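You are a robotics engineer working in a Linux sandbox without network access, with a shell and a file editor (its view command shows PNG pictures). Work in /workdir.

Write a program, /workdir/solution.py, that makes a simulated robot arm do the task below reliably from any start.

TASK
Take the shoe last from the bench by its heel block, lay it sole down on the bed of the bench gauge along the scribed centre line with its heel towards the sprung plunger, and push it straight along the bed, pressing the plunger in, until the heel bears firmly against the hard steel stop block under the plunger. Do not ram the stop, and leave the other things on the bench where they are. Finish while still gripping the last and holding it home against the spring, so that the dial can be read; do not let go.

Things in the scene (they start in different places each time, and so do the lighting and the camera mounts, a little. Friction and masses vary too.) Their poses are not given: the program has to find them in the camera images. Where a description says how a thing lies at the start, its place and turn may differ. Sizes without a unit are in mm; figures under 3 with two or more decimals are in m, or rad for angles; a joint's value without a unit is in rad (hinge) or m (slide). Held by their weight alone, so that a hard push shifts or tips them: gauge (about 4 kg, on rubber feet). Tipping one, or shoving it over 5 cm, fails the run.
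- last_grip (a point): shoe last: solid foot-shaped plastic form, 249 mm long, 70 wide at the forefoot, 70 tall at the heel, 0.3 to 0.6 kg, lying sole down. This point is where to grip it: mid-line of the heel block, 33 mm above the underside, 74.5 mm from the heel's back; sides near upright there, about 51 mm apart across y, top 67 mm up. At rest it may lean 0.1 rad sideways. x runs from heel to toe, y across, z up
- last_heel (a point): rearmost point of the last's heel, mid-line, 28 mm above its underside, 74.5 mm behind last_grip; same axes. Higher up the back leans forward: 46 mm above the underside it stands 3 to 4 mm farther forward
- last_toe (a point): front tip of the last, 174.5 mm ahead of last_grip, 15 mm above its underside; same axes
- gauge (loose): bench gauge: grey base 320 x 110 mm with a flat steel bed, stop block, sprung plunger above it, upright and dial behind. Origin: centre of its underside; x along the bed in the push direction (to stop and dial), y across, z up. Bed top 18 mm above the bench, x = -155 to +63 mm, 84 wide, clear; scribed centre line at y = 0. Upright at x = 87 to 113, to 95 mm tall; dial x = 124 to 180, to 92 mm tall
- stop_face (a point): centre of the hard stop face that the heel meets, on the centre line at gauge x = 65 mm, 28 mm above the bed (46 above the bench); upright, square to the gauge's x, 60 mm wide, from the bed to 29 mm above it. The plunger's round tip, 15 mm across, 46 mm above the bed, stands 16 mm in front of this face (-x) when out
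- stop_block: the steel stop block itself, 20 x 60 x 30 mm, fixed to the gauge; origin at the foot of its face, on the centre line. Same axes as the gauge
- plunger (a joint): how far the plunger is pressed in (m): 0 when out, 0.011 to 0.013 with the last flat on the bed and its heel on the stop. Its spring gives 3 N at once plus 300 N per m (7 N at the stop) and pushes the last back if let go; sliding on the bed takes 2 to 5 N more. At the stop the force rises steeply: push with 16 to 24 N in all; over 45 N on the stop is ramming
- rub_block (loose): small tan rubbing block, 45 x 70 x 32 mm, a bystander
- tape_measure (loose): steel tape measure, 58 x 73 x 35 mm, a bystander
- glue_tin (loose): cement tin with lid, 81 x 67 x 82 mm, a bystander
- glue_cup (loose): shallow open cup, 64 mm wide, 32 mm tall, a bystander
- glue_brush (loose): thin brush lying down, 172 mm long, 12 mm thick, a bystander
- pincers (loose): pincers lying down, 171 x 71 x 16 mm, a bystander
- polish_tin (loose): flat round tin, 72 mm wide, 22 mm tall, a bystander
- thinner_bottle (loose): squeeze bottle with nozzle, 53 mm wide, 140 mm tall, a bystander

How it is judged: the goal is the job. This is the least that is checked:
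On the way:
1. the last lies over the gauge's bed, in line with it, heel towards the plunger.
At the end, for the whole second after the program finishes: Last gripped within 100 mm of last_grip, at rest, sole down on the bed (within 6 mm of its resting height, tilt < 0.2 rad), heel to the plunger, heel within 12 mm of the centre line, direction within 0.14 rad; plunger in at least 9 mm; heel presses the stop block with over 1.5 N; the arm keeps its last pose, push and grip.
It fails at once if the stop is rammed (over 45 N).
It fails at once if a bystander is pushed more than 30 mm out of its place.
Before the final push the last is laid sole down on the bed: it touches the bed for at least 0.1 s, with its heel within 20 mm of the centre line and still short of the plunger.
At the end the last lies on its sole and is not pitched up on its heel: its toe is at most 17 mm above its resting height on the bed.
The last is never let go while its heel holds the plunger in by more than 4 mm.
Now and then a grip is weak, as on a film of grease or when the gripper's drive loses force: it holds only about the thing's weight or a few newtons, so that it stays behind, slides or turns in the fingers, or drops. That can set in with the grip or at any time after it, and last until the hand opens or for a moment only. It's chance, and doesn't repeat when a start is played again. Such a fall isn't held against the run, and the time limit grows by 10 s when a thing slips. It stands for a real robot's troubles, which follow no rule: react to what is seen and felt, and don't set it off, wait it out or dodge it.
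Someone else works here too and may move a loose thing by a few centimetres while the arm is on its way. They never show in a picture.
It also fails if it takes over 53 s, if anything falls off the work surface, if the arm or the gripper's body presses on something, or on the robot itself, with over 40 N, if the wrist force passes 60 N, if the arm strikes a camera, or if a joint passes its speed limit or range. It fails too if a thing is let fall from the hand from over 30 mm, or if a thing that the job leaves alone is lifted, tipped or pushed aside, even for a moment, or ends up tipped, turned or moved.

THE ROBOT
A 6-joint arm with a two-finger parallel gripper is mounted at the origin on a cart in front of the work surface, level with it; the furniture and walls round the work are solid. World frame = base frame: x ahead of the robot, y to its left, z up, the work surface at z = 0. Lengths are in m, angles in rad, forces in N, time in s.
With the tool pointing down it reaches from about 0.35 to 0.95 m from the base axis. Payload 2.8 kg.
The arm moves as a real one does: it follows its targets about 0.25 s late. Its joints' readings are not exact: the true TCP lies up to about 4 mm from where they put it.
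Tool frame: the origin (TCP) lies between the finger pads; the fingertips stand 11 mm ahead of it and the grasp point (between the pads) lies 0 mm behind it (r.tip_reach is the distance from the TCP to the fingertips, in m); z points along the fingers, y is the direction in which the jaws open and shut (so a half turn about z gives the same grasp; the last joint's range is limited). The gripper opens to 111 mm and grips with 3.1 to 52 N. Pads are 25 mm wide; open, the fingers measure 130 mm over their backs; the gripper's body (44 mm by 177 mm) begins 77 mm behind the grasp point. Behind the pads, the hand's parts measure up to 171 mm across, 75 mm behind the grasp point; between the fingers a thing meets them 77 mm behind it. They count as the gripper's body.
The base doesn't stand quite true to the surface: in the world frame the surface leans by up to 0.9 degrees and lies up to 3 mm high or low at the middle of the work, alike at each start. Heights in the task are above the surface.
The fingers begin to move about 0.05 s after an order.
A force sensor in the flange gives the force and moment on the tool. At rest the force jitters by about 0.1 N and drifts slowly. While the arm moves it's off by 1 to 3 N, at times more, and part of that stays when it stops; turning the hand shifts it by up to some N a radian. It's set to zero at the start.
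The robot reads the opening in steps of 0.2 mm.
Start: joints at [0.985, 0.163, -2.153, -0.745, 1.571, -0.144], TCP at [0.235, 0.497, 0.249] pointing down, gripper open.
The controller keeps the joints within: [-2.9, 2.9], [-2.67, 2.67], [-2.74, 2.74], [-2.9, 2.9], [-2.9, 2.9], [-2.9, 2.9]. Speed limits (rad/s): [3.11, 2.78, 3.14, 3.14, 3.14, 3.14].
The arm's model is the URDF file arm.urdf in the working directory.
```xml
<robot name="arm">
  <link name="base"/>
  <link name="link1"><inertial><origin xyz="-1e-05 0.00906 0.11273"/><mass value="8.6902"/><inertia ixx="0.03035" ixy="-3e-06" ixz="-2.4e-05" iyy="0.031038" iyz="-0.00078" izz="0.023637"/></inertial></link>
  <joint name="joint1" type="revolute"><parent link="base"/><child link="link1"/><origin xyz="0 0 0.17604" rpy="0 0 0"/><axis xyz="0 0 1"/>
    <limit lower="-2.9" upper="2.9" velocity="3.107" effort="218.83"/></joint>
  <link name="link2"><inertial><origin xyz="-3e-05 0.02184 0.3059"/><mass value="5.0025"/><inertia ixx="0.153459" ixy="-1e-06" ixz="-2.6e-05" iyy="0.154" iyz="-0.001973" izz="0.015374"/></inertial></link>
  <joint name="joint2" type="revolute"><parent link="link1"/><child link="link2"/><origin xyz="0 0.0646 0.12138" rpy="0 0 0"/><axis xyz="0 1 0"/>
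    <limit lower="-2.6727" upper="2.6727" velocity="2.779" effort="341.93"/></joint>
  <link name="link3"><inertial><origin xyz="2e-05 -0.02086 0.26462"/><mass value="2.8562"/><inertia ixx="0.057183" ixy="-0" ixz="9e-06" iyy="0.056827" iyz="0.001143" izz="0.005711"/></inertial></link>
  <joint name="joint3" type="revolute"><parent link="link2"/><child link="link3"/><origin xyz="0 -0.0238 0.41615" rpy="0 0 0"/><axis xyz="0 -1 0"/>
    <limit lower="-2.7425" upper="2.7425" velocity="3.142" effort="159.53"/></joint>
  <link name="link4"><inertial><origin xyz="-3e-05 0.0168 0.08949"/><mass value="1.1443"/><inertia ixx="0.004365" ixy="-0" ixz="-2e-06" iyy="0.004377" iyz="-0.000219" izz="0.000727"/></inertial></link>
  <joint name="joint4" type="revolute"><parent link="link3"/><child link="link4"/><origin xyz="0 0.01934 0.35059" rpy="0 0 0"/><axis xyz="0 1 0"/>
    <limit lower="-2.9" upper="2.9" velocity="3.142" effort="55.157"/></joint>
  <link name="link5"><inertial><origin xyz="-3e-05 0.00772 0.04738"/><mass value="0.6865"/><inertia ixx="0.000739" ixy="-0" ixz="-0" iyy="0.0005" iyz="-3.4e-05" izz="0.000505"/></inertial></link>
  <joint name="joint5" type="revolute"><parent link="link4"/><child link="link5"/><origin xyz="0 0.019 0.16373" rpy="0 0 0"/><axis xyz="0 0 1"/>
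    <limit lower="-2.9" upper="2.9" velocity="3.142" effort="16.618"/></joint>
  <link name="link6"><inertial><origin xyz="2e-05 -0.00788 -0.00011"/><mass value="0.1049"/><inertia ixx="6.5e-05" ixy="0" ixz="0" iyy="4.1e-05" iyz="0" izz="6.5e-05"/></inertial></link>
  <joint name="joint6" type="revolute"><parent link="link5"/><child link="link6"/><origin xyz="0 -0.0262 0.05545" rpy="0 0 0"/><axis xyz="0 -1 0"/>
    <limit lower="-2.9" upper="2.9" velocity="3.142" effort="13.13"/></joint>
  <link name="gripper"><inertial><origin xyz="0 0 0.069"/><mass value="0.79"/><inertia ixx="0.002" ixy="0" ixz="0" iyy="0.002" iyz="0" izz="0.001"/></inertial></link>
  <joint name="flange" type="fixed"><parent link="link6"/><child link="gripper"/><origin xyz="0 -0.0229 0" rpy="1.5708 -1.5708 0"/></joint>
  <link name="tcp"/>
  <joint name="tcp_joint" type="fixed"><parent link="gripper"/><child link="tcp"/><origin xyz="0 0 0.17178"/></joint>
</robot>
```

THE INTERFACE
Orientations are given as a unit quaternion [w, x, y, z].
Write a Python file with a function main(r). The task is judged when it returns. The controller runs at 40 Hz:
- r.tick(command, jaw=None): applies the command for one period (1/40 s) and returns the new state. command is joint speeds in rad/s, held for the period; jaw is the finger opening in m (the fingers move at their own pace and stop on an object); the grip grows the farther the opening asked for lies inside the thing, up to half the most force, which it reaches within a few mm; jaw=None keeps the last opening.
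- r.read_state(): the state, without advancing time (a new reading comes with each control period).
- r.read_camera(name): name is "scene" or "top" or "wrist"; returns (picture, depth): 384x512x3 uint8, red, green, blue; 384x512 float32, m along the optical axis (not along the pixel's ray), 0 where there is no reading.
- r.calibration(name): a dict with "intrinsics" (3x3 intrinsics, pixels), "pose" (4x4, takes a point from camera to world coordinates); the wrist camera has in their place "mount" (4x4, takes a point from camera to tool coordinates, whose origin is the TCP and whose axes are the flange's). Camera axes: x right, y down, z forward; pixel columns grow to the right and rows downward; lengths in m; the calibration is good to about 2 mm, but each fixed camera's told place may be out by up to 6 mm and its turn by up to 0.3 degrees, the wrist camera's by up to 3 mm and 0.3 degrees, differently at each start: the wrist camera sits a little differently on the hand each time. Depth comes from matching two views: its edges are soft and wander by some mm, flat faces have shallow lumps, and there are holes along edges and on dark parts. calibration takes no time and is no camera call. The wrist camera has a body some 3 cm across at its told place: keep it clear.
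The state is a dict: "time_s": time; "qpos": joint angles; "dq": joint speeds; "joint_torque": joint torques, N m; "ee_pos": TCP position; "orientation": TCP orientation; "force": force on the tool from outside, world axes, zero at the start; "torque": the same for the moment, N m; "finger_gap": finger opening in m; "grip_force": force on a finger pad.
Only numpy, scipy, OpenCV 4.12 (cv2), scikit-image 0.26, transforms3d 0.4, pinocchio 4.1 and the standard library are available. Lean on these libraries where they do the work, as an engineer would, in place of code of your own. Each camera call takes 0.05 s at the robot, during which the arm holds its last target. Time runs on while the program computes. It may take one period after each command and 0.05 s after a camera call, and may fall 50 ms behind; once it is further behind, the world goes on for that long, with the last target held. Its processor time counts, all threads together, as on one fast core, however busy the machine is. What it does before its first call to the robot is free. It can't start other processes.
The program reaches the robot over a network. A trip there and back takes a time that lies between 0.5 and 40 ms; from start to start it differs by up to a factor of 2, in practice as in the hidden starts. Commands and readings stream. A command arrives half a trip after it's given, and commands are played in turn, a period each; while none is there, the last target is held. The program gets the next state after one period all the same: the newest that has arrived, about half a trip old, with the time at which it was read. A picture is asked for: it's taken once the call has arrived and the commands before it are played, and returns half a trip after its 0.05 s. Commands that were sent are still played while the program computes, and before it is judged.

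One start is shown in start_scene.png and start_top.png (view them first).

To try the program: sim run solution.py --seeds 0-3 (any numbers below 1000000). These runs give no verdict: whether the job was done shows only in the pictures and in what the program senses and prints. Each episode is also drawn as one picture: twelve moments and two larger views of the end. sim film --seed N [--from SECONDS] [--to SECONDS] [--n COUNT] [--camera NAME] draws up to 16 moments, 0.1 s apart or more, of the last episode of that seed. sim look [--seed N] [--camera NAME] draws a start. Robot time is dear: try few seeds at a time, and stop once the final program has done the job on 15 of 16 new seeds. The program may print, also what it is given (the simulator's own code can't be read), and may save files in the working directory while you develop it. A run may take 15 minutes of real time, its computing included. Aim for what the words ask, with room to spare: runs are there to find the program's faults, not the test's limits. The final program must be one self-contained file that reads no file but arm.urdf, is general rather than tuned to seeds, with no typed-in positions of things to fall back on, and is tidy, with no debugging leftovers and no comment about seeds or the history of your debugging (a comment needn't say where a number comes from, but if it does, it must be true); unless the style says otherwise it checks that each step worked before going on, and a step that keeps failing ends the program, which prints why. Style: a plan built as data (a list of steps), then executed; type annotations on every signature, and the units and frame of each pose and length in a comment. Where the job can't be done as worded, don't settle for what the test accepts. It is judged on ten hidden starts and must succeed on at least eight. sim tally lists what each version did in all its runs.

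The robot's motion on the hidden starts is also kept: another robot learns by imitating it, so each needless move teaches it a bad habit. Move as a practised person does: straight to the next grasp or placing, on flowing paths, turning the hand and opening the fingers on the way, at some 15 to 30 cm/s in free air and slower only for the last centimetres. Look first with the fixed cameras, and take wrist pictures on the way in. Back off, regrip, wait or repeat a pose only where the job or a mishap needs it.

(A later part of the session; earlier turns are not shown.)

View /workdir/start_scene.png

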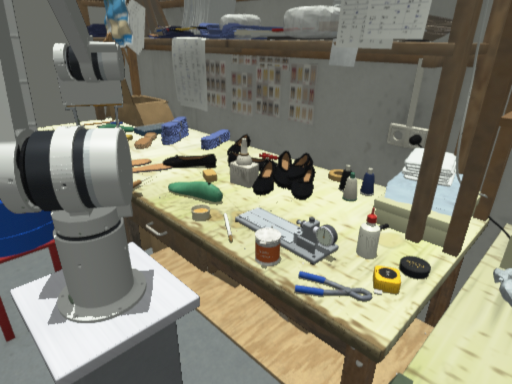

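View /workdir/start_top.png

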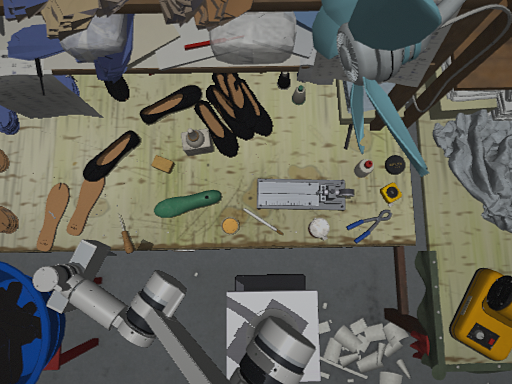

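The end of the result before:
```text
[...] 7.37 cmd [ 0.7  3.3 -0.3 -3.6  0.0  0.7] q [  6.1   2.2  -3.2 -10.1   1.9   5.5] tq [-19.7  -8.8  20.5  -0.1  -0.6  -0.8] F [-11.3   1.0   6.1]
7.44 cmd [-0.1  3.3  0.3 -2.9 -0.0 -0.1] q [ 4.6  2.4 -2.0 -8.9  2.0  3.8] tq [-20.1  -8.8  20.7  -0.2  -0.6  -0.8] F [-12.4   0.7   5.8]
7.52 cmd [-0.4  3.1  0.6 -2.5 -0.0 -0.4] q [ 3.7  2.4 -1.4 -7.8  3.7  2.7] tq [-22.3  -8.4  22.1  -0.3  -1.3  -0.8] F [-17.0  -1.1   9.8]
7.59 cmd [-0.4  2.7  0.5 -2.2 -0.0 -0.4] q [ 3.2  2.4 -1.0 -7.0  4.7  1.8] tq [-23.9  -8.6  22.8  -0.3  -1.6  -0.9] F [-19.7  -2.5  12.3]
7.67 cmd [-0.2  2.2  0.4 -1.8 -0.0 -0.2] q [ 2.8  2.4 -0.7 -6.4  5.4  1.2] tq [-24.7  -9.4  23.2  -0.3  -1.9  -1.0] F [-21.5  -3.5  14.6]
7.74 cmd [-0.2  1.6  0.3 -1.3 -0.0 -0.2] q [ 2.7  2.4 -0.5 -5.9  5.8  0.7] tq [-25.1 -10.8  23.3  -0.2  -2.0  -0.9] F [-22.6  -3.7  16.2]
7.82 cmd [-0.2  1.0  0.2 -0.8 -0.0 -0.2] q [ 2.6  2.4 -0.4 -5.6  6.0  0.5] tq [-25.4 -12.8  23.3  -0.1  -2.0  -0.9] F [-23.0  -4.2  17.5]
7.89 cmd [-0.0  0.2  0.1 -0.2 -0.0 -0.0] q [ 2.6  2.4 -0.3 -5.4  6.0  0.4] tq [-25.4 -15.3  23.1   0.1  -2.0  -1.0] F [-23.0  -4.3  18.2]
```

```bash
cd /workdir; python - <<'E'
import re
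s=open('solution.py').read()
def rep(a,b):
    global s
    assert s.count(a)==1,a
    s=s.replace(a,b)
def between(a,b,new):
    global s
    i=s.index(a);j=s.index(b,i);s=s[:i]+new+s[j:]
between("    [-74.5, 4.0","\n# --- The gauge","""    [-74.5, 4.0, 34.0, 28.0], [-71, 14.0, 46.0, 26.0], [-61.5, 20.7, 52.9, 26.0],
    [-51.5, 22.5, 59.3, 26.0], [-36.5, 25.2, 64.2, 25.0], [-21.5, 27.0, 68.0, 24.0],
    [3.5, 25.7, 67.5, 22.0], [23.5, 25.7, 63.4, 21.0], [43.5, 26.6, 58.5, 19.0],
    [63.5, 29.9, 52.2, 16.5], [83.5, 33.4, 45.1, 14.5], [103.5, 35.0, 39.8, 13.5],
    [123.5, 35.1, 35.0, 12.0], [143.5, 29.7, 29.9, 11.0], [158.5, 24.2, 25.4, 10.0],
    [171, 11.0, 20.0, 10.0], [174.5, 3.0, 16.0, 13.0]])
""")
rep("GRASP = np.array([0.012,","GRASP = np.array([0.014,")
rep("PUSH_STIFFNESS = 4000.0","PUSH_STIFFNESS = 4500.0")
rep("LAY_X = 0.032                               # the heel's x when it is laid down","HOVER_X, LAY_X = 0.022, 0.032               # the heel's x over the bed, and as it lands")
rep("LAY_HOVER = 0.008           # m, sole above the bed at the last look","LAY_HOVER = 0.008           # m, sole above the bed until the gauge is checked")
rep("BED_LOAD = 6.0 ","BED_LOAD = 5.0 ")
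rep("labels == 1 + stats[1:, cv2.CC_STAT_AREA].argmax()], 350)","labels == 1 + stats[1:, cv2.CC_STAT_AREA].argmax()], 500)")
rep('''    def halt(self)''','''    def ease_up(self, height: float) -> None:
        """Shift the path up by a small `height` (m) with the elbow alone.

        The shoulder and wrist stick too much to meter a light contact force.
        """
        bent = self.joints + np.eye(6)[ELBOW] * 1e-3
        change = self.coordinates(self.hand_at(bent)) - self.coordinates(self.hand_at(self.joints))
        self.origin += change * height / change[2]

    def halt(self)''')
rep("HAND_IN_TOOL = np","ELBOW = 2                   # index of the elbow joint\nHAND_IN_TOOL = np")
rep('''        self.last, self.last_in_hand = last, np.linalg.inv(view.hand) @ last
        shift, turn = offset_between(self.last_in_hand, make_pose(-GRASP))
        if shift > 0.022 or turn > 0.25:
            raise Fault(f"the last sits {shift * 1e3:.0f} mm and {turn:.2f} rad off in the hand")
''','''        self.last, in_hand = last, np.linalg.inv(view.hand) @ last
        shift, turn = offset_between(in_hand, make_pose(-GRASP))
        if shift > 0.022 or turn > 0.25:
            raise Fault(f"the last sits {shift * 1e3:.0f} mm and {turn:.2f} rad off in the hand")
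        angles = angles_of(in_hand)
        if abs(angles[0]) < 0.07:           # a rounded top shows its roll poorly: trust the pads
            angles[0] = 0.0
        self.last_in_hand = make_pose(in_hand[:3, 3], angles)
''')
between("def highest_under","def survey",'''def highest_under(clutter: Array, path: Array) -> float:
    """World z (m) of the highest clutter under the held last along a path.

    The path's rows are the hand's world x, y, z (m) and roll, pitch, yaw (rad).
    """
    highest = 0.0
    for point in path:
        x, y, _ = to_local(make_pose(point[:3], (0, 0, point[5])), clutter).T
        under = (x > HEEL[0] - GRASP[0] - 0.02) & (x < TOE[0] + 0.01) & (np.abs(y) < 0.06)
        if np.count_nonzero(under) > 4:
            highest = max(highest, np.sort(clutter[under, 2])[-4])
    return highest


def plan_sweep(job: Job, end: Pose) -> tuple[float, list[Stroke]]:
    """Level strokes to the world hand pose, and the world z (m) of what they pass over.

    The sweep is straight, unless lining up with the gauge early lets it stay lower.
    """
    start, axis = job.arm.goal, np.r_[job.gauge[:2, 0], np.zeros(4)]
    change = (Arm.coordinates(end) - start) * LEVEL
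    along = axis * (change @ axis)
    duration = stroke_time(change, FREE_SPEED)
    options = []
    for share in (1.0, 0.7):
        across = max(share * duration, stroke_time(change - along, FREE_SPEED))
        strokes = [Stroke(along, 0.0, duration), Stroke(change - along, 0.0, across)]
        path = [start + sum(s.at(t) for s in strokes) for t in np.linspace(0, duration, 14)]
        floor = max(highest_under(job.clutter, np.array(path)) - 0.01, job.gauge[2, 3] + BED_TOP)
        options.append((floor, strokes))
    return options[1] if options[1][0] < options[0][0] - 0.015 else options[0]


''')
rep('''ALL_AXES = np.ones(6)''','''def stroke_time(change: Array, speed: float) -> float:
    """Duration (s) of a stroke with this change (m, rad) that peaks at `speed` (m/s)."""
    return np.pi / 2 * max(np.linalg.norm(change[:3]) / speed,
                           np.linalg.norm(change[3:]) / TURN_SPEED)


ALL_AXES = np.ones(6)''')
rep('''        duration = max(least, np.pi / 2 * np.linalg.norm(change[:3]) / speed,
                       np.pi / 2 * np.linalg.norm(change[3:]) / TURN_SPEED)
''','''        duration = max(least, stroke_time(change, speed))
''')
rep("arm.follow(until=lambda: arm.time_left < 0.15)\n        sight_last","arm.follow(until=lambda: arm.time_left < 0.35)\n        sight_last")
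rep("arm.distance_to(over) < 0.12)","arm.distance_to(over) < 0.14)")
between("def grip(","def confirm",'''def grip(job: Job) -> None:
    """Close on the last, and use the moment to see that it and the gauge have not moved."""
    arm = job.arm
    arm.jaw = 0.0
    arm.tick()
    gauge = find_gauge(arm.look("top"), job.gauge)
    if gauge is not None and offset_between(gauge, job.gauge)[0] > 0.012:
        job.gauge = gauge
    job.last_in_hand = make_pose(-GRASP)
    job.look_at_load(with_gauge=False)
    firm = arm.follow(until=lambda: arm.state["grip_force"] > FIRM_GRIP, linger=0.9)
    arm.tick()
    job.held_gap, job.last_in_hand = arm.state["finger_gap"], make_pose(-GRASP)
    if not HELD_GAP[0] < job.held_gap < HELD_GAP[1]:
        raise Fault(f"the fingers closed to {job.held_gap * 1e3:.0f} mm, not on the heel block")
    if not firm:
        raise Fault("the grip is weak")


def carry(job: Job) -> None:
    """Lift the last and take it, low and in one sweep, to just above the bed."""
    arm, start = job.arm, job.arm.hand
    over = job.hand_over_bed(HOVER_X, LAY_HOVER)
    if arm.distance_to(over) < 0.04 and abs(job.heel(start)[1]) < 0.02:     # already on the bed
        arm.move(over, LEVEL, speed=0.1, delay=0.6 * arm.move(over, VERTICAL))
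        arm.follow(watch=job.feel_grip, linger=0.0)
        return
    floor, sweep = plan_sweep(job, over)
    cruise = floor + CARRY_CLEARANCE + SOLE_DEPTH + GRASP[2]        # m, world z of the TCP
    rise = arm.move(raised(start, max(cruise - start[2, 3], 0.01)), VERTICAL, speed=0.16)
    arm.strokes += [Stroke(s.change, arm.clock + 0.4 * rise, s.duration) for s in sweep]
    arm.follow(until=lambda: arm.state["ee_pos"][2] > arm.goal[2] - 0.008, watch=job.feel_grip)
    job.look_at_load(with_gauge=False)
    arm.move(job.hand_over_bed(HOVER_X, LAY_HOVER), LEVEL, least=max(0.7 * arm.time_left, 0.3))
    arm.follow(until=lambda: np.linalg.norm(arm.state["ee_pos"][:2] - arm.goal[:2]) < 0.055,
               watch=job.feel_grip)
    job.look_at_load(with_gauge=True)
    over = job.hand_over_bed(HOVER_X, LAY_HOVER)
    arm.move(over, LEVEL, speed=0.15)
    arm.move(over, VERTICAL, speed=0.14, least=arm.time_left + 0.15)
    arm.follow(until=lambda: arm.time_left < 0.1, watch=job.feel_grip)


def line_up(job: Job) -> None:
    """Check from close by that the last will land on the centre line, and correct it."""
    arm = job.arm
    for _ in range(4):
        seen = job.look_at_load(with_gauge=True)
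        over = job.hand_over_bed(HOVER_X, LAY_HOVER)
        shift, turn = offset_between(over, make_pose(arm.goal[:3], arm.goal[3:]))
        if seen and shift < 0.008 and turn < 0.09:
            return
        if not seen:
            gauge = find_gauge(arm.look("top"), job.gauge)
            job.gauge = job.gauge if gauge is None else gauge
        arm.move(job.hand_over_bed(HOVER_X, LAY_HOVER), speed=0.12)
        arm.follow(watch=job.feel_grip, linger=LAG / 2)
    raise Fault("the last could not be lined up with the gauge")


def lay_down(job: Job) -> None:
    """Lower the last, gliding forward a little, until the bed is felt to carry it."""
    arm = job.arm
    landing = job.hand_over_bed(LAY_X, 0.001)
    sinking = arm.clock + arm.move(landing, VERTICAL)               # s, when that stroke ends
    arm.move(landing, LEVEL, least=0.6)
    lowest = arm.goal[2] - 0.009                                    # m, world z
    job.tare = arm.force(8)
    while True:
        clearance = job.heel(arm.hand)[2] - BED_TOP - SOLE_DEPTH - HEEL[2]      # m
        if clearance < 0.004 and job.load()[2] > 2.5:
            break
        if job.load()[2] > 15 or arm.goal[2] < lowest:
            arm.yield_to_contact()
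            raise Fault("the last did not come down flat on the bed")
        if clearance > 0.004 and abs(job.load()[2]) < 2.0:
            job.tare = arm.force(8)
        if arm.clock > sinking - 0.1:
            arm.nudge(np.array([0, 0, -0.005 * PERIOD]))
        arm.tick()
        job.feel_grip()
    arm.halt()
    arm.ease_up(0.002)                                              # the lagging arm's run-on


def push_home(job: Job) -> None:
    """Slide the last along the bed and build up the push against the stop."""
    arm, along = job.arm, job.gauge[:3, 0]
    pending = deque([0.0], maxlen=round(LAG / PERIOD))      # m, asked for but not yet travelled
    speed = eased = steady = 0.0                            # m/s, m, s
    deadline = arm.clock + 6.0
    while steady < 0.25:
        push, support = -job.load()[0], job.load()[2]
        to_stop = STOP_X - job.heel(arm.hand)[0]
        if to_stop < -0.007 and push < 0.75 * PUSH_FORCE:
            raise Fault("the fingers slid along the last")
        if arm.clock > deadline or push > 1.6 * PUSH_FORCE:
            raise Fault(f"the push did not settle ({push:.0f} N)")
        wanted = ((PUSH_FORCE - push) / PUSH_STIFFNESS - sum(pending)) / 0.12
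        if push < 13:                                       # brisk until the stop is near
            wanted = max(wanted, 0.005, min(0.06, 5 * (to_stop - sum(pending) - 0.001)))
        speed = min(wanted, speed + 0.3 * PERIOD)
        arm.nudge(along * speed * PERIOD)
        pending.append(speed * PERIOD)
        excess = support - np.clip(support, BED_LOAD - 1.5, BED_LOAD + 1.5)
        ease = np.clip(eased + 0.0005 * excess * PERIOD, -0.005, 0.005) - eased
        arm.ease_up(ease)
        eased += ease
        arm.tick()
        job.feel_grip()
        steady = steady + PERIOD if abs(push - PUSH_FORCE) < 1.5 else 0.0


''')
rep("highest_under(job.clutter, start, start) > 0","highest_under(job.clutter, arm.goal[None]) > 0")
rep("rest = job.hand_over_bed(LAY_X - 0.01, 0.0)","rest = job.hand_over_bed(HOVER_X, 0.0)")
open('solution.py','w').write(s)
E
cat solution.py harness.txt > dev.py; sim run dev.py --seeds 2-5 | tee out.txt; for f in $(grep -o 'data/run.*pkl' out.txt); do python show.py $f 4 | grep -E 'lay|push|conf'; echo; done
```

View /workdir/pics/v.png

```text
seed 2: ran (9.93 s, 0.05 s of it while the program computed)
  peaks (forces smoothed over 0.04 s; joint_speed as a share of its limit): {'wrist_N': 20.93, 'joint_speed': 0.33}; upsets: ['shoe_last was moved 19 mm at 1.3 s']
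  printed:
       0.06 survey last 445.2 299.4 35.5 | -0.163 -0.002 1.075   inhand -88.2 -274.6 -213.4 | -0.163 -0.004 -0.054
       0.11 survey GAUGE 575.7 -165.1 3.8 | -0.004 0.003 -1.575
       1.43 approach last 451.5 284.0 36.1 | -0.088 -0.002 1.026   inhand -50.5 -113.5 -134.1 | -0.088 0.000 -0.068
       1.74 approach last 452.4 284.2 35.1 | -0.120 0.002 1.044   inhand -32.3 -48.2 -100.1 | -0.115 0.004 -0.034
       2.58 grip GAUGE 576.5 -166.2 4.1 | -0.003 0.003 -1.584
       2.65 grip last 452.2 285.5 34.4 | -0.118 0.004 1.045   inhand -8.4 -0.2 5.1 | -0.006 -0.007 0.002
       3.67 carry last 462.1 280.0 79.3 | -0.234 -0.013 1.081   inhand -13.4 0.5 4.7 | -0.110 -0.005 -0.001
       5.23 carry last 577.6 -69.4 82.8 | -0.030 -0.001 1.586   inhand -13.9 -0.0 4.8 | -0.140 -0.002 0.013
       5.23 carry GAUGE 571.8 -168.0 1.9 | -0.003 -0.004 -1.584
       5.62 line_up last 576.3 -111.6 80.1 | -0.007 0.005 1.562   inhand -13.9 0.3 5.0 | -0.129 -0.002 0.005
       5.62 line_up GAUGE 572.3 -167.5 2.2 | -0.003 -0.004 -1.581
       8.59 confirm last 577.0 -156.3 52.3 | -0.012 0.006 1.568   inhand -13.1 0.2 4.8 | -0.133 0.003 0.009
    The last is home: push 20.3 N, heel -1.6 mm from the stop and +5.1 mm off the line, skew +0.01, roll -0.01, pitch +0.00 rad
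    /workdir/data/run_1799225902.333.pkl
seed 3: ran (11.54 s, 0.05 s of it while the program computed)
  peaks (forces smoothed over 0.04 s; joint_speed as a share of its limit): {'wrist_N': 20.39, 'joint_speed': 0.31}; upsets: ['shoe_last was moved 25 mm at 1.1 s']
  printed:
       0.07 survey last 479.1 249.5 30.8 | -0.135 0.000 1.754   inhand -118.7 -326.5 -218.1 | -0.137 -0.001 0.625
       0.07 survey GAUGE 565.1 -70.6 -0.7 | -0.007 -0.003 -1.608
       1.70 approach last 466.5 274.9 35.5 | -0.100 0.001 1.772   inhand -63.3 -63.5 -126.4 | -0.095 0.003 0.210
       2.10 approach last 464.7 274.5 36.0 | -0.095 0.001 1.768   inhand -13.9 -9.9 -88.3 | -0.084 0.002 0.066
       2.98 grip GAUGE 565.4 -71.6 -0.4 | -0.008 -0.003 -1.607
       3.05 grip last 464.8 276.1 35.9 | -0.118 0.005 1.776   inhand -8.9 -1.3 4.6 | -0.029 0.002 0.013
       4.06 carry last 471.3 268.4 76.6 | -0.116 0.014 1.767   inhand -11.7 0.5 5.4 | -0.013 0.011 0.003
       5.16 carry last 550.8 19.2 75.3 | 0.011 0.005 1.553   inhand -11.9 0.7 5.3 | 0.010 0.011 -0.006
       5.16 carry GAUGE 564.3 -67.8 3.2 | -0.006 -0.005 -1.593
       5.56 line_up last 566.2 -14.5 77.4 | -0.001 0.004 1.545   inhand -12.2 0.5 5.5 | -0.006 0.011 0.000
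       5.56 line_up GAUGE 562.3 -65.9 3.0 | -0.009 -0.005 -1.599
       10.19 confirm last 568.0 -60.1 54.1 | -0.023 0.011 1.554   inhand -12.0 0.2 5.6 | -0.020 0.023 0.008
    The last is home: push 19.8 N, heel +3.8 mm from the stop and +6.0 mm off the line, skew +0.01, roll -0.03, pitch +0.01 rad
    /workdir/data/run_1799225900.323.pkl
seed 4: ran (10.02 s, 0.05 s of it while the program computed)
  peaks (forces smoothed over 0.04 s; joint_speed as a share of its limit): {'wrist_N': 21.17, 'joint_speed': 0.34}
  printed:
       0.07 survey last 441.3 264.9 26.8 | -0.103 0.016 1.187   inhand -121.1 -285.7 -222.2 | -0.103 0.015 0.058
       0.12 survey GAUGE 521.6 10.6 -5.2 | -0.009 0.001 -1.578
       1.54 approach last 443.1 259.6 32.6 | -0.085 0.001 1.180   inhand -60.6 -98.7 -129.9 | -0.083 0.005 0.013
       1.90 approach last 444.1 258.0 31.8 | -0.121 0.004 1.196   inhand -33.5 -32.5 -94.0 | -0.111 0.008 0.018
       2.77 grip GAUGE 520.9 12.4 -5.4 | -0.008 0.000 -1.576
       2.85 grip last 442.8 260.4 32.3 | -0.104 0.005 1.188   inhand -7.9 2.1 6.3 | 0.010 -0.003 -0.002
       3.86 carry last 456.6 246.7 73.6 | -0.054 0.015 1.263   inhand -10.9 0.2 6.3 | 0.067 0.017 0.014
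       4.48 carry last 509.2 99.9 73.6 | 0.042 0.012 1.518   inhand -11.1 0.1 6.4 | 0.056 0.019 0.019
       4.48 carry GAUGE 530.1 12.4 -0.6 | -0.005 -0.004 -1.563
       4.89 line_up last 528.1 67.8 74.6 | 0.061 0.003 1.570   inhand -10.8 0.2 6.3 | 0.065 0.017 0.013
       4.89 line_up GAUGE 528.4 13.9 -0.2 | -0.003 -0.005 -1.577
       8.67 confirm last 534.2 21.7 50.2 | 0.054 -0.011 1.576   inhand -10.5 0.1 6.3 | 0.063 0.006 0.021
    The last is home: push 19.7 N, heel +1.8 mm from the stop and +6.3 mm off the line, skew +0.01, roll +0.05, pitch -0.02 rad
    /workdir/data/run_1799225897.714.pkl
seed 5: ran (10.36 s, 0.05 s of it while the program computed)
  peaks (forces smoothed over 0.04 s; joint_speed as a share of its limit): {'wrist_N': 26.81, 'joint_speed': 0.29}
  printed:
       0.06 survey last 425.7 285.1 32.2 | 0.092 -0.002 1.551   inhand -109.5 -263.1 -216.8 | 0.091 -0.003 0.422
       0.06 survey GAUGE 597.5 -90.1 -1.6 | -0.007 0.004 -1.284
       1.38 approach last 427.4 288.1 35.3 | -0.116 0.001 1.580   inhand -74.2 -85.0 -135.8 | -0.112 0.005 0.184
       1.68 approach last 427.7 285.9 35.3 | -0.123 0.002 1.583   inhand -43.5 -30.9 -102.9 | -0.112 0.007 0.092
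       2.52 grip GAUGE 596.0 -90.2 -1.7 | -0.006 0.004 -1.267
       2.59 grip last 427.1 286.7 34.4 | -0.108 0.003 1.579   inhand -12.4 -2.2 3.3 | 0.006 -0.000 -0.005
       3.58 carry last 438.9 276.4 74.9 | -0.107 0.005 1.601   inhand -14.4 -0.4 4.5 | 0.025 0.006 0.006
       4.88 carry last 562.6 0.1 75.1 | 0.037 -0.002 1.814   inhand -13.4 -0.2 4.1 | 0.044 0.005 -0.002
       4.88 carry GAUGE 600.1 -87.6 1.4 | -0.006 -0.001 -1.265
       5.28 line_up last 583.4 -36.0 75.0 | 0.043 -0.001 1.861   inhand -14.0 -0.2 4.3 | 0.043 0.004 -0.001
       5.28 line_up GAUGE 599.6 -85.2 1.7 | -0.005 -0.003 -1.264
       9.02 confirm last 601.4 -74.6 51.9 | 0.042 0.001 1.876   inhand -13.6 -0.0 4.1 | 0.046 0.003 -0.006
    The last is home: push 19.5 N, heel +0.0 mm from the stop and +4.2 mm off the line, skew -0.00, roll +0.04, pitch -0.00 rad
    /workdir/data/run_1799225897.283.pkl
seed 2 drawn, picture: /workdir/pics/film_17_2.png
seed 3 drawn, picture: /workdir/pics/film_17_3.png
seed 4 drawn, picture: /workdir/pics/film_17_4.png
seed 5 drawn, picture: /workdir/pics/film_17_5.png
4 run
5.72 lay_down  [-67.5  -0.9  60.5] lag [  3.    0.1 -10. ] v 91 F [ 0.1  0.9 -5. ] gap 50.8 26
5.83 lay_down  [-67.2  -2.6  54.4] lag [ 4.8  2.  -7.1] v 41 F [-0.4 -0.2 -5.5] gap 50.8 26
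5.92 lay_down  [-65.6  -1.3  52. ] lag [ 5.7  0.8 -5.7] v 31 F [-0.  -0.5 -4.7] gap 50.8 26
6.03 lay_down  [-63.5  -0.5  49.6] lag [ 5.7  0.2 -3.9] v 33 F [-0.8  0.3 -5. ] gap 50.8 26
6.12 lay_down  [-61.2  -0.   47.8] lag [ 4.6 -0.2 -2.6] v 28 F [-0.4  0.2 -5.2] gap 50.8 26
6.22 lay_down  [-58.8   0.5  47.1] lag [ 2.4 -0.8 -2.3] v 23 F [-0.4  0.4 -5.1] gap 50.8 26
6.33 lay_down  [-57.1   0.9  46.7] lag [ 0.7 -1.2 -2.5] v 14 F [ 0.   0.6 -5.4] gap 50.8 26
6.42 lay_down  [-56.3   1.2  46.3] lag [-0.1 -1.4 -2.6] v 7 F [-0.2  0.3 -5.4] gap 50.8 26
6.53 lay_down  [-56.    1.3  45.8] lag [-0.4 -1.5 -2.6] v 5 F [-0.1 -0.2 -5.3] gap 50.8 26
6.62 push_home [-55.9   1.6  45.6] lag [ 0.7  1.6 -0.7] v 4 F [-0.5 -1.2  0.6] gap 50.8 26
6.72 push_home [-55.8   1.9  45.4] lag [ 3.2  1.4 -0.5] v 3 F [-1.3 -2.1  5.6] gap 50.8 26
6.83 push_home [-55.5   2.1  45.4] lag [ 8.5  1.6 -0.2] v 6 F [-3.3 -1.   9.7] gap 50.8 26
6.92 push_home [-53.9   2.5  45.5] lag [13.2  1.9  0.1] v 26 F [-2.9 -0.   4.4] gap 50.8 26
7.03 push_home [-49.9   3.2  45.6] lag [15.2  1.3  0.1] v 49 F [-2.   0.1 -1.3] gap 50.8 26
7.12 push_home [-43.9   4.2  45.8] lag [13.6  0.3 -0.2] v 66 F [-0.8  0.8 -5. ] gap 50.8 26
7.22 push_home [-37.7   5.2  46.3] lag [ 9.9 -0.9 -0.8] v 61 F [-0.2  0.4 -5.1] gap 50.8 26
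7.33 push_home [-33.5   5.   46. ] lag [ 7.1 -1.1 -0.7] v 37 F [-4.5  1.  -5.7] gap 50.8 26
7.42 push_home [-30.5   5.   46. ] lag [ 5.4 -1.4 -0.9] v 26 F [-5.1  1.5 -5.8] gap 50.8 26
7.53 push_home [-28.4   4.9  45.9] lag [ 3.9 -1.6 -1. ] v 19 F [-6.1  2.2 -5.3] gap 50.8 26
7.62 push_home [-26.9   4.7  45.8] lag [ 3.  -1.7 -1.1] v 13 F [-6.4  2.  -5.8] gap 50.8 26
7.72 push_home [-25.9   4.5  45.7] lag [ 2.8 -1.8 -1.2] v 9 F [-6.8  2.3 -5.3] gap 50.8 26
7.83 push_home [-25.2   4.3  45.6] lag [ 2.8 -2.  -1.3] v 8 F [-7.5  2.1 -4.2] gap 50.8 26
7.92 push_home [-24.6   4.2  45.5] lag [ 2.7 -2.1 -1.3] v 4 F [-10.7   2.8  -2.8] gap 50.8 26
8.03 push_home [-24.4   4.1  45.5] lag [ 3.  -2.1 -1.3] v 1 F [-14.6   3.3  -0.4] gap 50.8 26
8.12 push_home [-24.3   4.1  45.5] lag [ 2.9 -2.  -1.3] v 1 F [-18.1   3.4   1.5] gap 50.8 26
8.22 push_home [-24.2   4.1  45.5] lag [ 2.8 -2.  -1.3] v 1 F [-19.    2.6   2.4] gap 50.8 26
8.32 push_home [-24.2   4.1  45.4] lag [ 3.  -1.9 -1.2] v 0 F [-19.9   2.5   2.9] gap 50.8 26
8.43 push_home [-24.2   4.1  45.4] lag [ 3.  -1.7 -1.1] v 0 F [-20.1   2.3   3.4] gap 50.8 26
8.53 push_home [-24.2   4.1  45.4] lag [ 3.  -1.6 -1. ] v 1 F [-20.6   2.    3.4] gap 50.8 26

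5.61 lay_down  [-63.4   2.   63.4] lag [  1.3   0.  -11.2] v 62 F [ 0.2  0.  -5.5] gap 51.1 26
5.71 lay_down  [-63.5   1.4  57.2] lag [ 2.8  0.3 -8.7] v 56 F [-0.7 -0.5 -5.2] gap 51.1 26
5.81 lay_down  [-63.3   1.5  53.6] lag [ 4.6 -0.2 -7.4] v 29 F [-0.  -0.3 -5.5] gap 51.1 26
5.91 lay_down  [-61.9   2.   51.1] lag [ 5.1 -1.1 -5.4] v 31 F [-0.4 -1.1 -6. ] gap 51.1 26
6.01 lay_down  [-60.    1.9  48.5] lag [ 4.8 -1.3 -3.3] v 30 F [-0.4 -0.9 -6.1] gap 51.1 26
6.11 lay_down  [-58.1   1.9  47. ] lag [ 3.4 -1.3 -2.3] v 22 F [-0.4 -0.4 -5.4] gap 51.1 26
6.21 lay_down  [-56.4   2.1  46.7] lag [ 1.7 -1.6 -2.5] v 15 F [ 0.3 -0.5 -5.4] gap 51.1 26
6.31 lay_down  [-55.2   2.2  46.4] lag [ 0.5 -1.7 -2.7] v 12 F [-0.1 -0.3 -5.3] gap 51.1 26
6.41 lay_down  [-54.8   2.3  46. ] lag [ 0.1 -1.7 -2.8] v 5 F [-0.8 -0.7 -2.6] gap 51.1 26
6.51 push_home [-54.7   2.6  45.8] lag [ 1.6  1.8 -0.7] v 3 F [-0.5 -2.2  3.7] gap 51.1 26
6.61 push_home [-54.6   2.8  45.7] lag [ 5.7  2.  -0.4] v 3 F [-1.5 -3.3  8.9] gap 51.1 26
6.71 push_home [-53.9   3.3  45.7] lag [11.1  2.2 -0. ] v 16 F [-2.9 -1.8  5.2] gap 51.1 26
6.81 push_home [-51.1   4.2  45.8] lag [14.4  1.7  0. ] v 38 F [-2.  -0.9 -0.1] gap 51.1 26
6.91 push_home [-46.2   5.1  45.9] lag [15.1  0.8 -0.1] v 55 F [-0.8 -0.2 -3.6] gap 51.1 26
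7.01 push_home [-40.4   5.7  46.1] lag [12.9  0.  -0.3] v 61 F [-0.2  0.  -6. ] gap 51.1 26
7.11 push_home [-34.5   6.2  46.4] lag [ 9.2 -0.8 -0.8] v 54 F [ 0.  -0.1 -6.1] gap 51.1 26
7.21 push_home [-30.3   6.4  46.5] lag [ 6.4 -1.4 -1.1] v 37 F [-4.5 -0.2 -6.8] gap 51.1 26
7.31 push_home [-27.5   6.3  46.5] lag [ 4.5 -1.8 -1.3] v 25 F [-4.7 -1.  -7.7] gap 51.1 26
7.41 push_home [-25.5   6.   46.2] lag [ 3.  -1.9 -1.3] v 18 F [-5.8  1.2 -6.9] gap 51.1 26
7.51 push_home [-24.1   5.9  46.2] lag [ 2.5 -2.3 -1.5] v 12 F [-5.9  1.5 -7.1] gap 51.1 26
7.61 push_home [-23.2   5.9  46.1] lag [ 2.4 -2.7 -1.7] v 9 F [-6.2  1.7 -6.6] gap 51.1 26
7.71 push_home [-22.3   5.9  46.2] lag [ 2.2 -3.  -1.9] v 9 F [-6.7  1.9 -6.4] gap 51.1 26
7.81 push_home [-21.5   5.8  46.1] lag [ 2.1 -3.4 -2.1] v 6 F [-9.1  1.6 -6.6] gap 51.1 26
7.91 push_home [-21.4   5.8  46.1] lag [ 2.4 -3.8 -2.3] v 1 F [-12.    1.2  -6.3] gap 51.1 26
8.01 push_home [-21.3   5.9  46.1] lag [ 2.6 -4.2 -2.5] v 1 F [-14.7   0.6  -5.9] gap 51.1 26
8.11 push_home [-21.2   5.7  45.9] lag [ 2.6 -4.4 -2.5] v 0 F [-16.6   1.8  -4.5] gap 51.1 26
8.21 push_home [-21.1   5.7  45.9] lag [ 2.6 -4.7 -2.7] v 1 F [-17.9   1.   -4.8] gap 51.1 26
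8.31 push_home [-20.8   5.7  45.9] lag [ 2.5 -4.9 -2.8] v 4 F [-16.3   0.9  -4.6] gap 51.1 26
8.41 push_home [-20.5   5.7  45.9] lag [ 2.5 -5.1 -2.9] v 2 F [-15.7   1.1  -4.7] gap 51.1 26
8.51 push_home [-20.3   5.7  45.9] lag [ 2.4 -5.3 -3. ] v 3 F [-15.9   0.7  -4.8] gap 51.1 26
8.61 push_home [-20.    5.7  45.9] lag [ 2.3 -5.5 -3.1] v 3 F [-16.2   0.8  -5.1] gap 51.1 26
8.71 push_home [-19.7   5.7  45.9] lag [ 2.3 -5.8 -3.3] v 3 F [-16.4   0.7  -4.9] gap 51.1 26
8.81 push_home [-19.5   5.6  45.9] lag [ 2.2 -6.  -3.4] v 2 F [-16.3   0.6  -4.9] gap 51.1 26
8.91 push_home [-19.3   5.6  45.9] lag [ 2.2 -6.2 -3.5] v 3 F [-16.5   0.3  -4.9] gap 51.1 26
9.01 push_home [-19.    5.6  45.9] lag [ 2.1 -6.5 -3.7] v 3 F [-16.5   0.6  -4.9] gap 51.1 26
9.11 push_home [-18.8   5.6  45.9] lag [ 2.  -6.7 -3.8] v 3 F [-16.9   0.5  -4.8] gap 51.1 26
9.21 push_home [-18.6   5.6  45.9] lag [ 2.  -6.9 -3.9] v 2 F [-16.4   0.3  -4.5] gap 51.1 26
9.31 push_home [-18.4   5.6  45.9] lag [ 2.  -7.2 -4. ] v 2 F [-16.5   0.1  -4.6] gap 51.1 26
9.41 push_home [-18.2   5.6  45.9] lag [ 1.9 -7.4 -4.2] v 2 F [-16.7   0.2  -4.9] gap 51.1 26
9.51 push_home [-17.9   5.5  45.9] lag [ 1.9 -7.6 -4.3] v 2 F [-16.4   1.4  -4.4] gap 51.1 26
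9.61 push_home [-17.9   5.3  45.8] lag [ 2.  -7.5 -4.2] v 1 F [-17.7   3.2  -1.4] gap 51.1 26
9.71 push_home [-17.8   5.3  45.8] lag [ 2.  -7.4 -4.2] v 1 F [-18.7   3.7  -0.3] gap 51.1 26
9.81 push_home [-17.8   5.2  45.8] lag [ 2.  -7.4 -4.2] v 0 F [-18.7   3.8  -0. ] gap 51.1 26
9.91 push_home [-17.8   5.2  45.8] lag [ 2.2 -7.4 -4.2] v 0 F [-19.3   3.9   0.6] gap 51.1 26
10.01 push_home [-17.8   5.2  45.7] lag [ 2.2 -7.4 -4.2] v 0 F [-19.5   3.9   0.7] gap 51.1 26
10.11 push_home [-17.8   5.2  45.8] lag [ 2.2 -7.4 -4.2] v 0 F [-20.1   3.9   0.6] gap 51.1 26

4.92 lay_down  [-63.9  -0.7  63.1] lag [  1.8   1.9 -11.1] v 59 F [-0.3  1.3 -3.5] gap 51.6 26
5.02 lay_down  [-63.3  -0.5  56.4] lag [ 2.7  1.6 -8. ] v 60 F [ 0.2  1.4 -3.9] gap 51.6 26
5.12 lay_down  [-62.6  -0.1  52.5] lag [ 4.1  0.9 -6.8] v 29 F [ 0.4  1.  -4.1] gap 51.6 26
5.22 lay_down  [-61.4   0.9  50.5] lag [ 5.2 -0.3 -5.4] v 26 F [ 0.4  1.7 -3.4] gap 51.6 26
5.32 lay_down  [-59.7   1.4  48.2] lag [ 5.3 -0.9 -3.7] v 29 F [ 0.4  1.2 -3.1] gap 51.6 26
5.42 lay_down  [-57.7   1.8  46.6] lag [ 4.2 -1.4 -2.6] v 23 F [-0.2  1.  -3.5] gap 51.6 26
5.52 lay_down  [-55.9   2.4  46.2] lag [ 2.5 -2.1 -2.6] v 18 F [ 0.2  1.4 -3.7] gap 51.6 26
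5.62 lay_down  [-54.7   2.9  46. ] lag [ 1.3 -2.6 -2.9] v 10 F [ 0.1  0.9 -3.6] gap 51.6 26
5.72 lay_down  [-54.2   3.1  45.6] lag [ 0.7 -2.7 -3. ] v 6 F [ 0.3  1.1 -3.2] gap 51.6 26
5.82 lay_down  [-53.8   3.1  45. ] lag [ 0.4 -2.7 -3. ] v 8 F [ 0.4  0.7 -2.3] gap 51.6 26
5.92 push_home [-53.7   3.4  44.8] lag [ 0.9  1.5 -1. ] v 3 F [ 0.2 -0.6  3.5] gap 51.6 26
6.02 push_home [-53.7   3.6  44.6] lag [ 4.2  1.4 -0.8] v 3 F [-0.2 -1.4  8.9] gap 51.6 26
6.12 push_home [-53.3   3.9  44.6] lag [ 9.7  1.8 -0.5] v 8 F [-2.5 -0.3  8.8] gap 51.6 26
6.22 push_home [-51.3   4.3  44.7] lag [13.7  2.  -0.2] v 29 F [-2.5  1.2  7.5] gap 51.6 26
6.32 push_home [-47.2   4.8  44.7] lag [15.6  1.9 -0. ] v 48 F [-1.1  0.3  4.7] gap 51.6 26
6.42 push_home [-41.8   5.5  44.7] lag [14.8  1.3  0. ] v 58 F [-0.9  1.3  2.5] gap 51.6 26
6.52 push_home [-35.8   6.2  44.7] lag [11.7  0.7 -0. ] v 59 F [-0.9  1.1  1. ] gap 51.6 26
6.62 push_home [-30.7   6.7  44.7] lag [ 8.3  0.1 -0. ] v 47 F [-2.9  1.9 -1.9] gap 51.6 26
6.72 push_home [-27.1   7.   44.7] lag [ 5.8 -0.4 -0.1] v 32 F [-4.5  1.8 -4. ] gap 51.6 26
6.82 push_home [-24.6   7.3  44.8] lag [ 3.8 -1.1 -0.4] v 22 F [-5.3  2.3 -5.7] gap 51.6 26
6.92 push_home [-22.9   7.5  44.8] lag [ 3.  -1.9 -0.7] v 14 F [-5.2  2.8 -5.9] gap 51.6 26
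7.02 push_home [-21.8   7.6  44.8] lag [ 2.8 -2.6 -1. ] v 10 F [-5.4  3.  -6.1] gap 51.6 26
7.12 push_home [-20.9   7.7  44.9] lag [ 2.7 -3.4 -1.3] v 8 F [-6.6  3.3 -6.6] gap 51.6 26
7.22 push_home [-20.6   7.7  44.8] lag [ 2.8 -4.2 -1.6] v 1 F [-12.7   3.6  -5.8] gap 51.6 26
7.32 push_home [-20.5   7.4  44.8] lag [ 2.9 -4.4 -1.9] v 2 F [-15.4   6.3  -4.8] gap 51.6 26
7.42 push_home [-20.1   7.1  44.7] lag [ 2.6 -4.6 -2. ] v 6 F [-14.4   7.3  -4.1] gap 51.6 26
7.52 push_home [-19.7   6.8  44.7] lag [ 2.6 -4.8 -2.2] v 4 F [-14.5   7.5  -3. ] gap 51.6 26
7.62 push_home [-19.4   6.6  44.7] lag [ 2.7 -4.8 -2.3] v 3 F [-14.8   8.7  -2. ] gap 51.6 26
7.72 push_home [-19.2   6.4  44.6] lag [ 2.5 -4.8 -2.3] v 4 F [-15.6   8.7  -0.4] gap 51.6 26
7.82 push_home [-18.9   6.2  44.6] lag [ 2.5 -4.7 -2.3] v 3 F [-15.8   9.6   0.6] gap 51.6 26
7.92 push_home [-18.7   6.   44.6] lag [ 2.6 -4.6 -2.3] v 2 F [-16.5   9.5   1.2] gap 51.6 26
8.02 push_home [-18.5   6.   44.6] lag [ 2.5 -4.5 -2.3] v 2 F [-16.9   9.2   2.2] gap 51.6 26
8.12 push_home [-18.3   5.9  44.5] lag [ 2.5 -4.4 -2.3] v 2 F [-17.5   8.8   2.8] gap 51.6 26
8.22 push_home [-18.3   5.9  44.5] lag [ 2.6 -4.4 -2.3] v 0 F [-18.    8.7   3. ] gap 51.6 26
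8.32 push_home [-18.3   5.9  44.5] lag [ 2.7 -4.4 -2.3] v 0 F [-18.8   8.8   2.9] gap 51.6 26
8.42 push_home [-18.3   5.9  44.5] lag [ 2.6 -4.4 -2.3] v 1 F [-19.1   8.7   3.4] gap 51.6 26
8.52 push_home [-18.3   5.9  44.5] lag [ 2.7 -4.3 -2.2] v 1 F [-19.6   8.4   3.6] gap 51.6 26
8.69 confirm   [-18.3   5.9  44.5] lag [ 2.7 -4.3 -2.2] v 0 F [-19.7   8.7   3.6] gap 51.6 26

5.35 lay_down  [-65.6  -2.3  59.4] lag [ 2.8  2.1 -7.2] v 62 F [ 0.4 -0.9 -3.9] gap 51.3 26
5.45 lay_down  [-64.9  -1.7  55.5] lag [ 3.5  1.4 -6.8] v 31 F [ 1.  -0.9 -4.1] gap 51.3 26
5.55 lay_down  [-63.6  -0.6  53.4] lag [ 4.1  0.4 -6.3] v 26 F [ 1.2 -0.6 -3.4] gap 51.3 26
5.65 lay_down  [-62.1  -0.1  51.1] lag [ 4.2 -0.1 -4.4] v 31 F [ 0.8 -1.6 -3.4] gap 51.3 26
5.75 lay_down  [-60.5  -0.1  48.7] lag [ 3.7 -0.1 -2.5] v 26 F [ 0.6 -0.7 -3. ] gap 51.3 26
5.85 lay_down  [-58.8  -0.   47.5] lag [ 2.3 -0.1 -1.9] v 18 F [ 1.3 -1.1 -2.3] gap 51.3 26
5.95 lay_down  [-57.4   0.2  47.1] lag [ 0.9 -0.4 -2. ] v 12 F [ 0.6 -1.2 -2.9] gap 51.3 26
6.05 lay_down  [-56.6   0.4  46.8] lag [ 0.1 -0.5 -2.1] v 7 F [ 0.6 -0.5 -3.2] gap 51.3 26
6.15 lay_down  [-56.4   0.5  46.3] lag [-0.2 -0.6 -2.2] v 5 F [ 0.2 -1.8  0.2] gap 51.3 26
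6.25 push_home [-56.1   0.9  46.2] lag [ 2.5  2.3 -0.1] v 4 F [-0.2 -2.7  4. ] gap 51.3 26
6.35 push_home [-55.6   1.6  46.2] lag [ 6.2  1.6 -0.1] v 13 F [-0.2 -2.4  3.2] gap 51.3 26
6.45 push_home [-54.1   2.7  46.4] lag [10.7  0.5 -0.3] v 24 F [-0.1 -1.2 -2.2] gap 51.3 26
6.55 push_home [-50.6   3.6  46.8] lag [13.1 -0.6 -0.8] v 45 F [ 0.6 -1.6 -3.4] gap 51.3 26
6.65 push_home [-45.2   4.7  47.8] lag [12.4 -1.9 -2. ] v 60 F [ 1.  -0.1 -2.2] gap 51.3 26
6.75 push_home [-39.9   4.3  47.4] lag [ 9.9 -1.8 -1.7] v 52 F [ 1.5 -1.1 -3. ] gap 51.3 26
6.85 push_home [-35.4   3.8  46.9] lag [ 7.3 -1.5 -1.4] v 39 F [-3.2  0.8 -4.2] gap 51.3 26
6.95 push_home [-32.3   3.4  46.4] lag [ 5.7 -1.4 -1.1] v 28 F [-4.2  0.7 -3.7] gap 51.3 26
7.05 push_home [-29.8   3.2  46.3] lag [ 4.2 -1.5 -1.1] v 23 F [-4.7 -0.1 -1.8] gap 51.3 26
7.15 push_home [-27.9   3.1  46.3] lag [ 2.8 -1.5 -1.2] v 17 F [-5.4  0.1 -1.2] gap 51.3 26
7.25 push_home [-26.6   3.   46.2] lag [ 2.2 -1.5 -1.2] v 11 F [-5.6  0.4  0.1] gap 51.3 26
7.35 push_home [-25.8   2.9  46.2] lag [ 2.2 -1.4 -1.2] v 8 F [-6.5  0.5  0.1] gap 51.3 26
7.45 push_home [-25.    2.8  46.2] lag [ 2.2 -1.3 -1.2] v 8 F [-6.7  0.1  0.5] gap 51.3 26
7.55 push_home [-24.3   2.8  46.1] lag [ 2.  -1.3 -1.2] v 7 F [-7.9  0.4  0.9] gap 51.3 26
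7.65 push_home [-24.    2.8  46.1] lag [ 2.4 -1.3 -1.1] v 1 F [-12.6  -1.    4.7] gap 51.3 26
7.75 push_home [-23.9   2.9  46. ] lag [ 2.4 -1.2 -1. ] v 1 F [-15.5  -2.3   7. ] gap 51.3 26
7.85 push_home [-23.8   2.9  46. ] lag [ 2.5 -1.  -0.7] v 1 F [-17.6  -3.7   8.6] gap 51.3 26
7.95 push_home [-23.8   3.   46. ] lag [ 2.8 -0.6 -0.4] v 1 F [-19.1  -4.8   9.7] gap 51.3 26
8.05 push_home [-23.7   3.   46. ] lag [ 3.  -0.1 -0.1] v 1 F [-20.   -6.   10.3] gap 51.3 26
8.15 push_home [-23.7   3.1  46. ] lag [3.1 0.3 0.3] v 1 F [-21.2  -7.6  11. ] gap 51.3 26
8.25 push_home [-23.7   3.2  46. ] lag [3.2 0.8 0.7] v 2 F [-22.3  -8.5  10.5] gap 51.3 26
8.35 push_home [-23.6   3.4  46. ] lag [3.3 1.1 1.1] v 2 F [-22.9  -8.8   9.6] gap 51.3 26
8.45 push_home [-23.6   3.6  46. ] lag [3.3 1.4 1.3] v 2 F [-23.7  -9.1   8.4] gap 51.3 26
8.55 push_home [-23.6   3.8  46. ] lag [3.1 1.5 1.6] v 2 F [-24.3  -8.8   6.8] gap 51.3 26
8.65 push_home [-23.4   4.   46.1] lag [2.7 1.5 1.6] v 6 F [-19.1  -6.2   1.5] gap 51.3 26
8.75 push_home [-23.2   4.3  46.1] lag [2.9 1.3 1.6] v 2 F [-19.   -5.7  -0.3] gap 51.3 26
8.85 push_home [-23.2   4.4  46.1] lag [2.8 1.1 1.6] v 1 F [-18.8  -6.5  -0.4] gap 51.3 26
8.95 push_home [-23.1   4.5  46.2] lag [2.5 1.  1.5] v 1 F [-18.5  -5.7  -2. ] gap 51.3 26
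```

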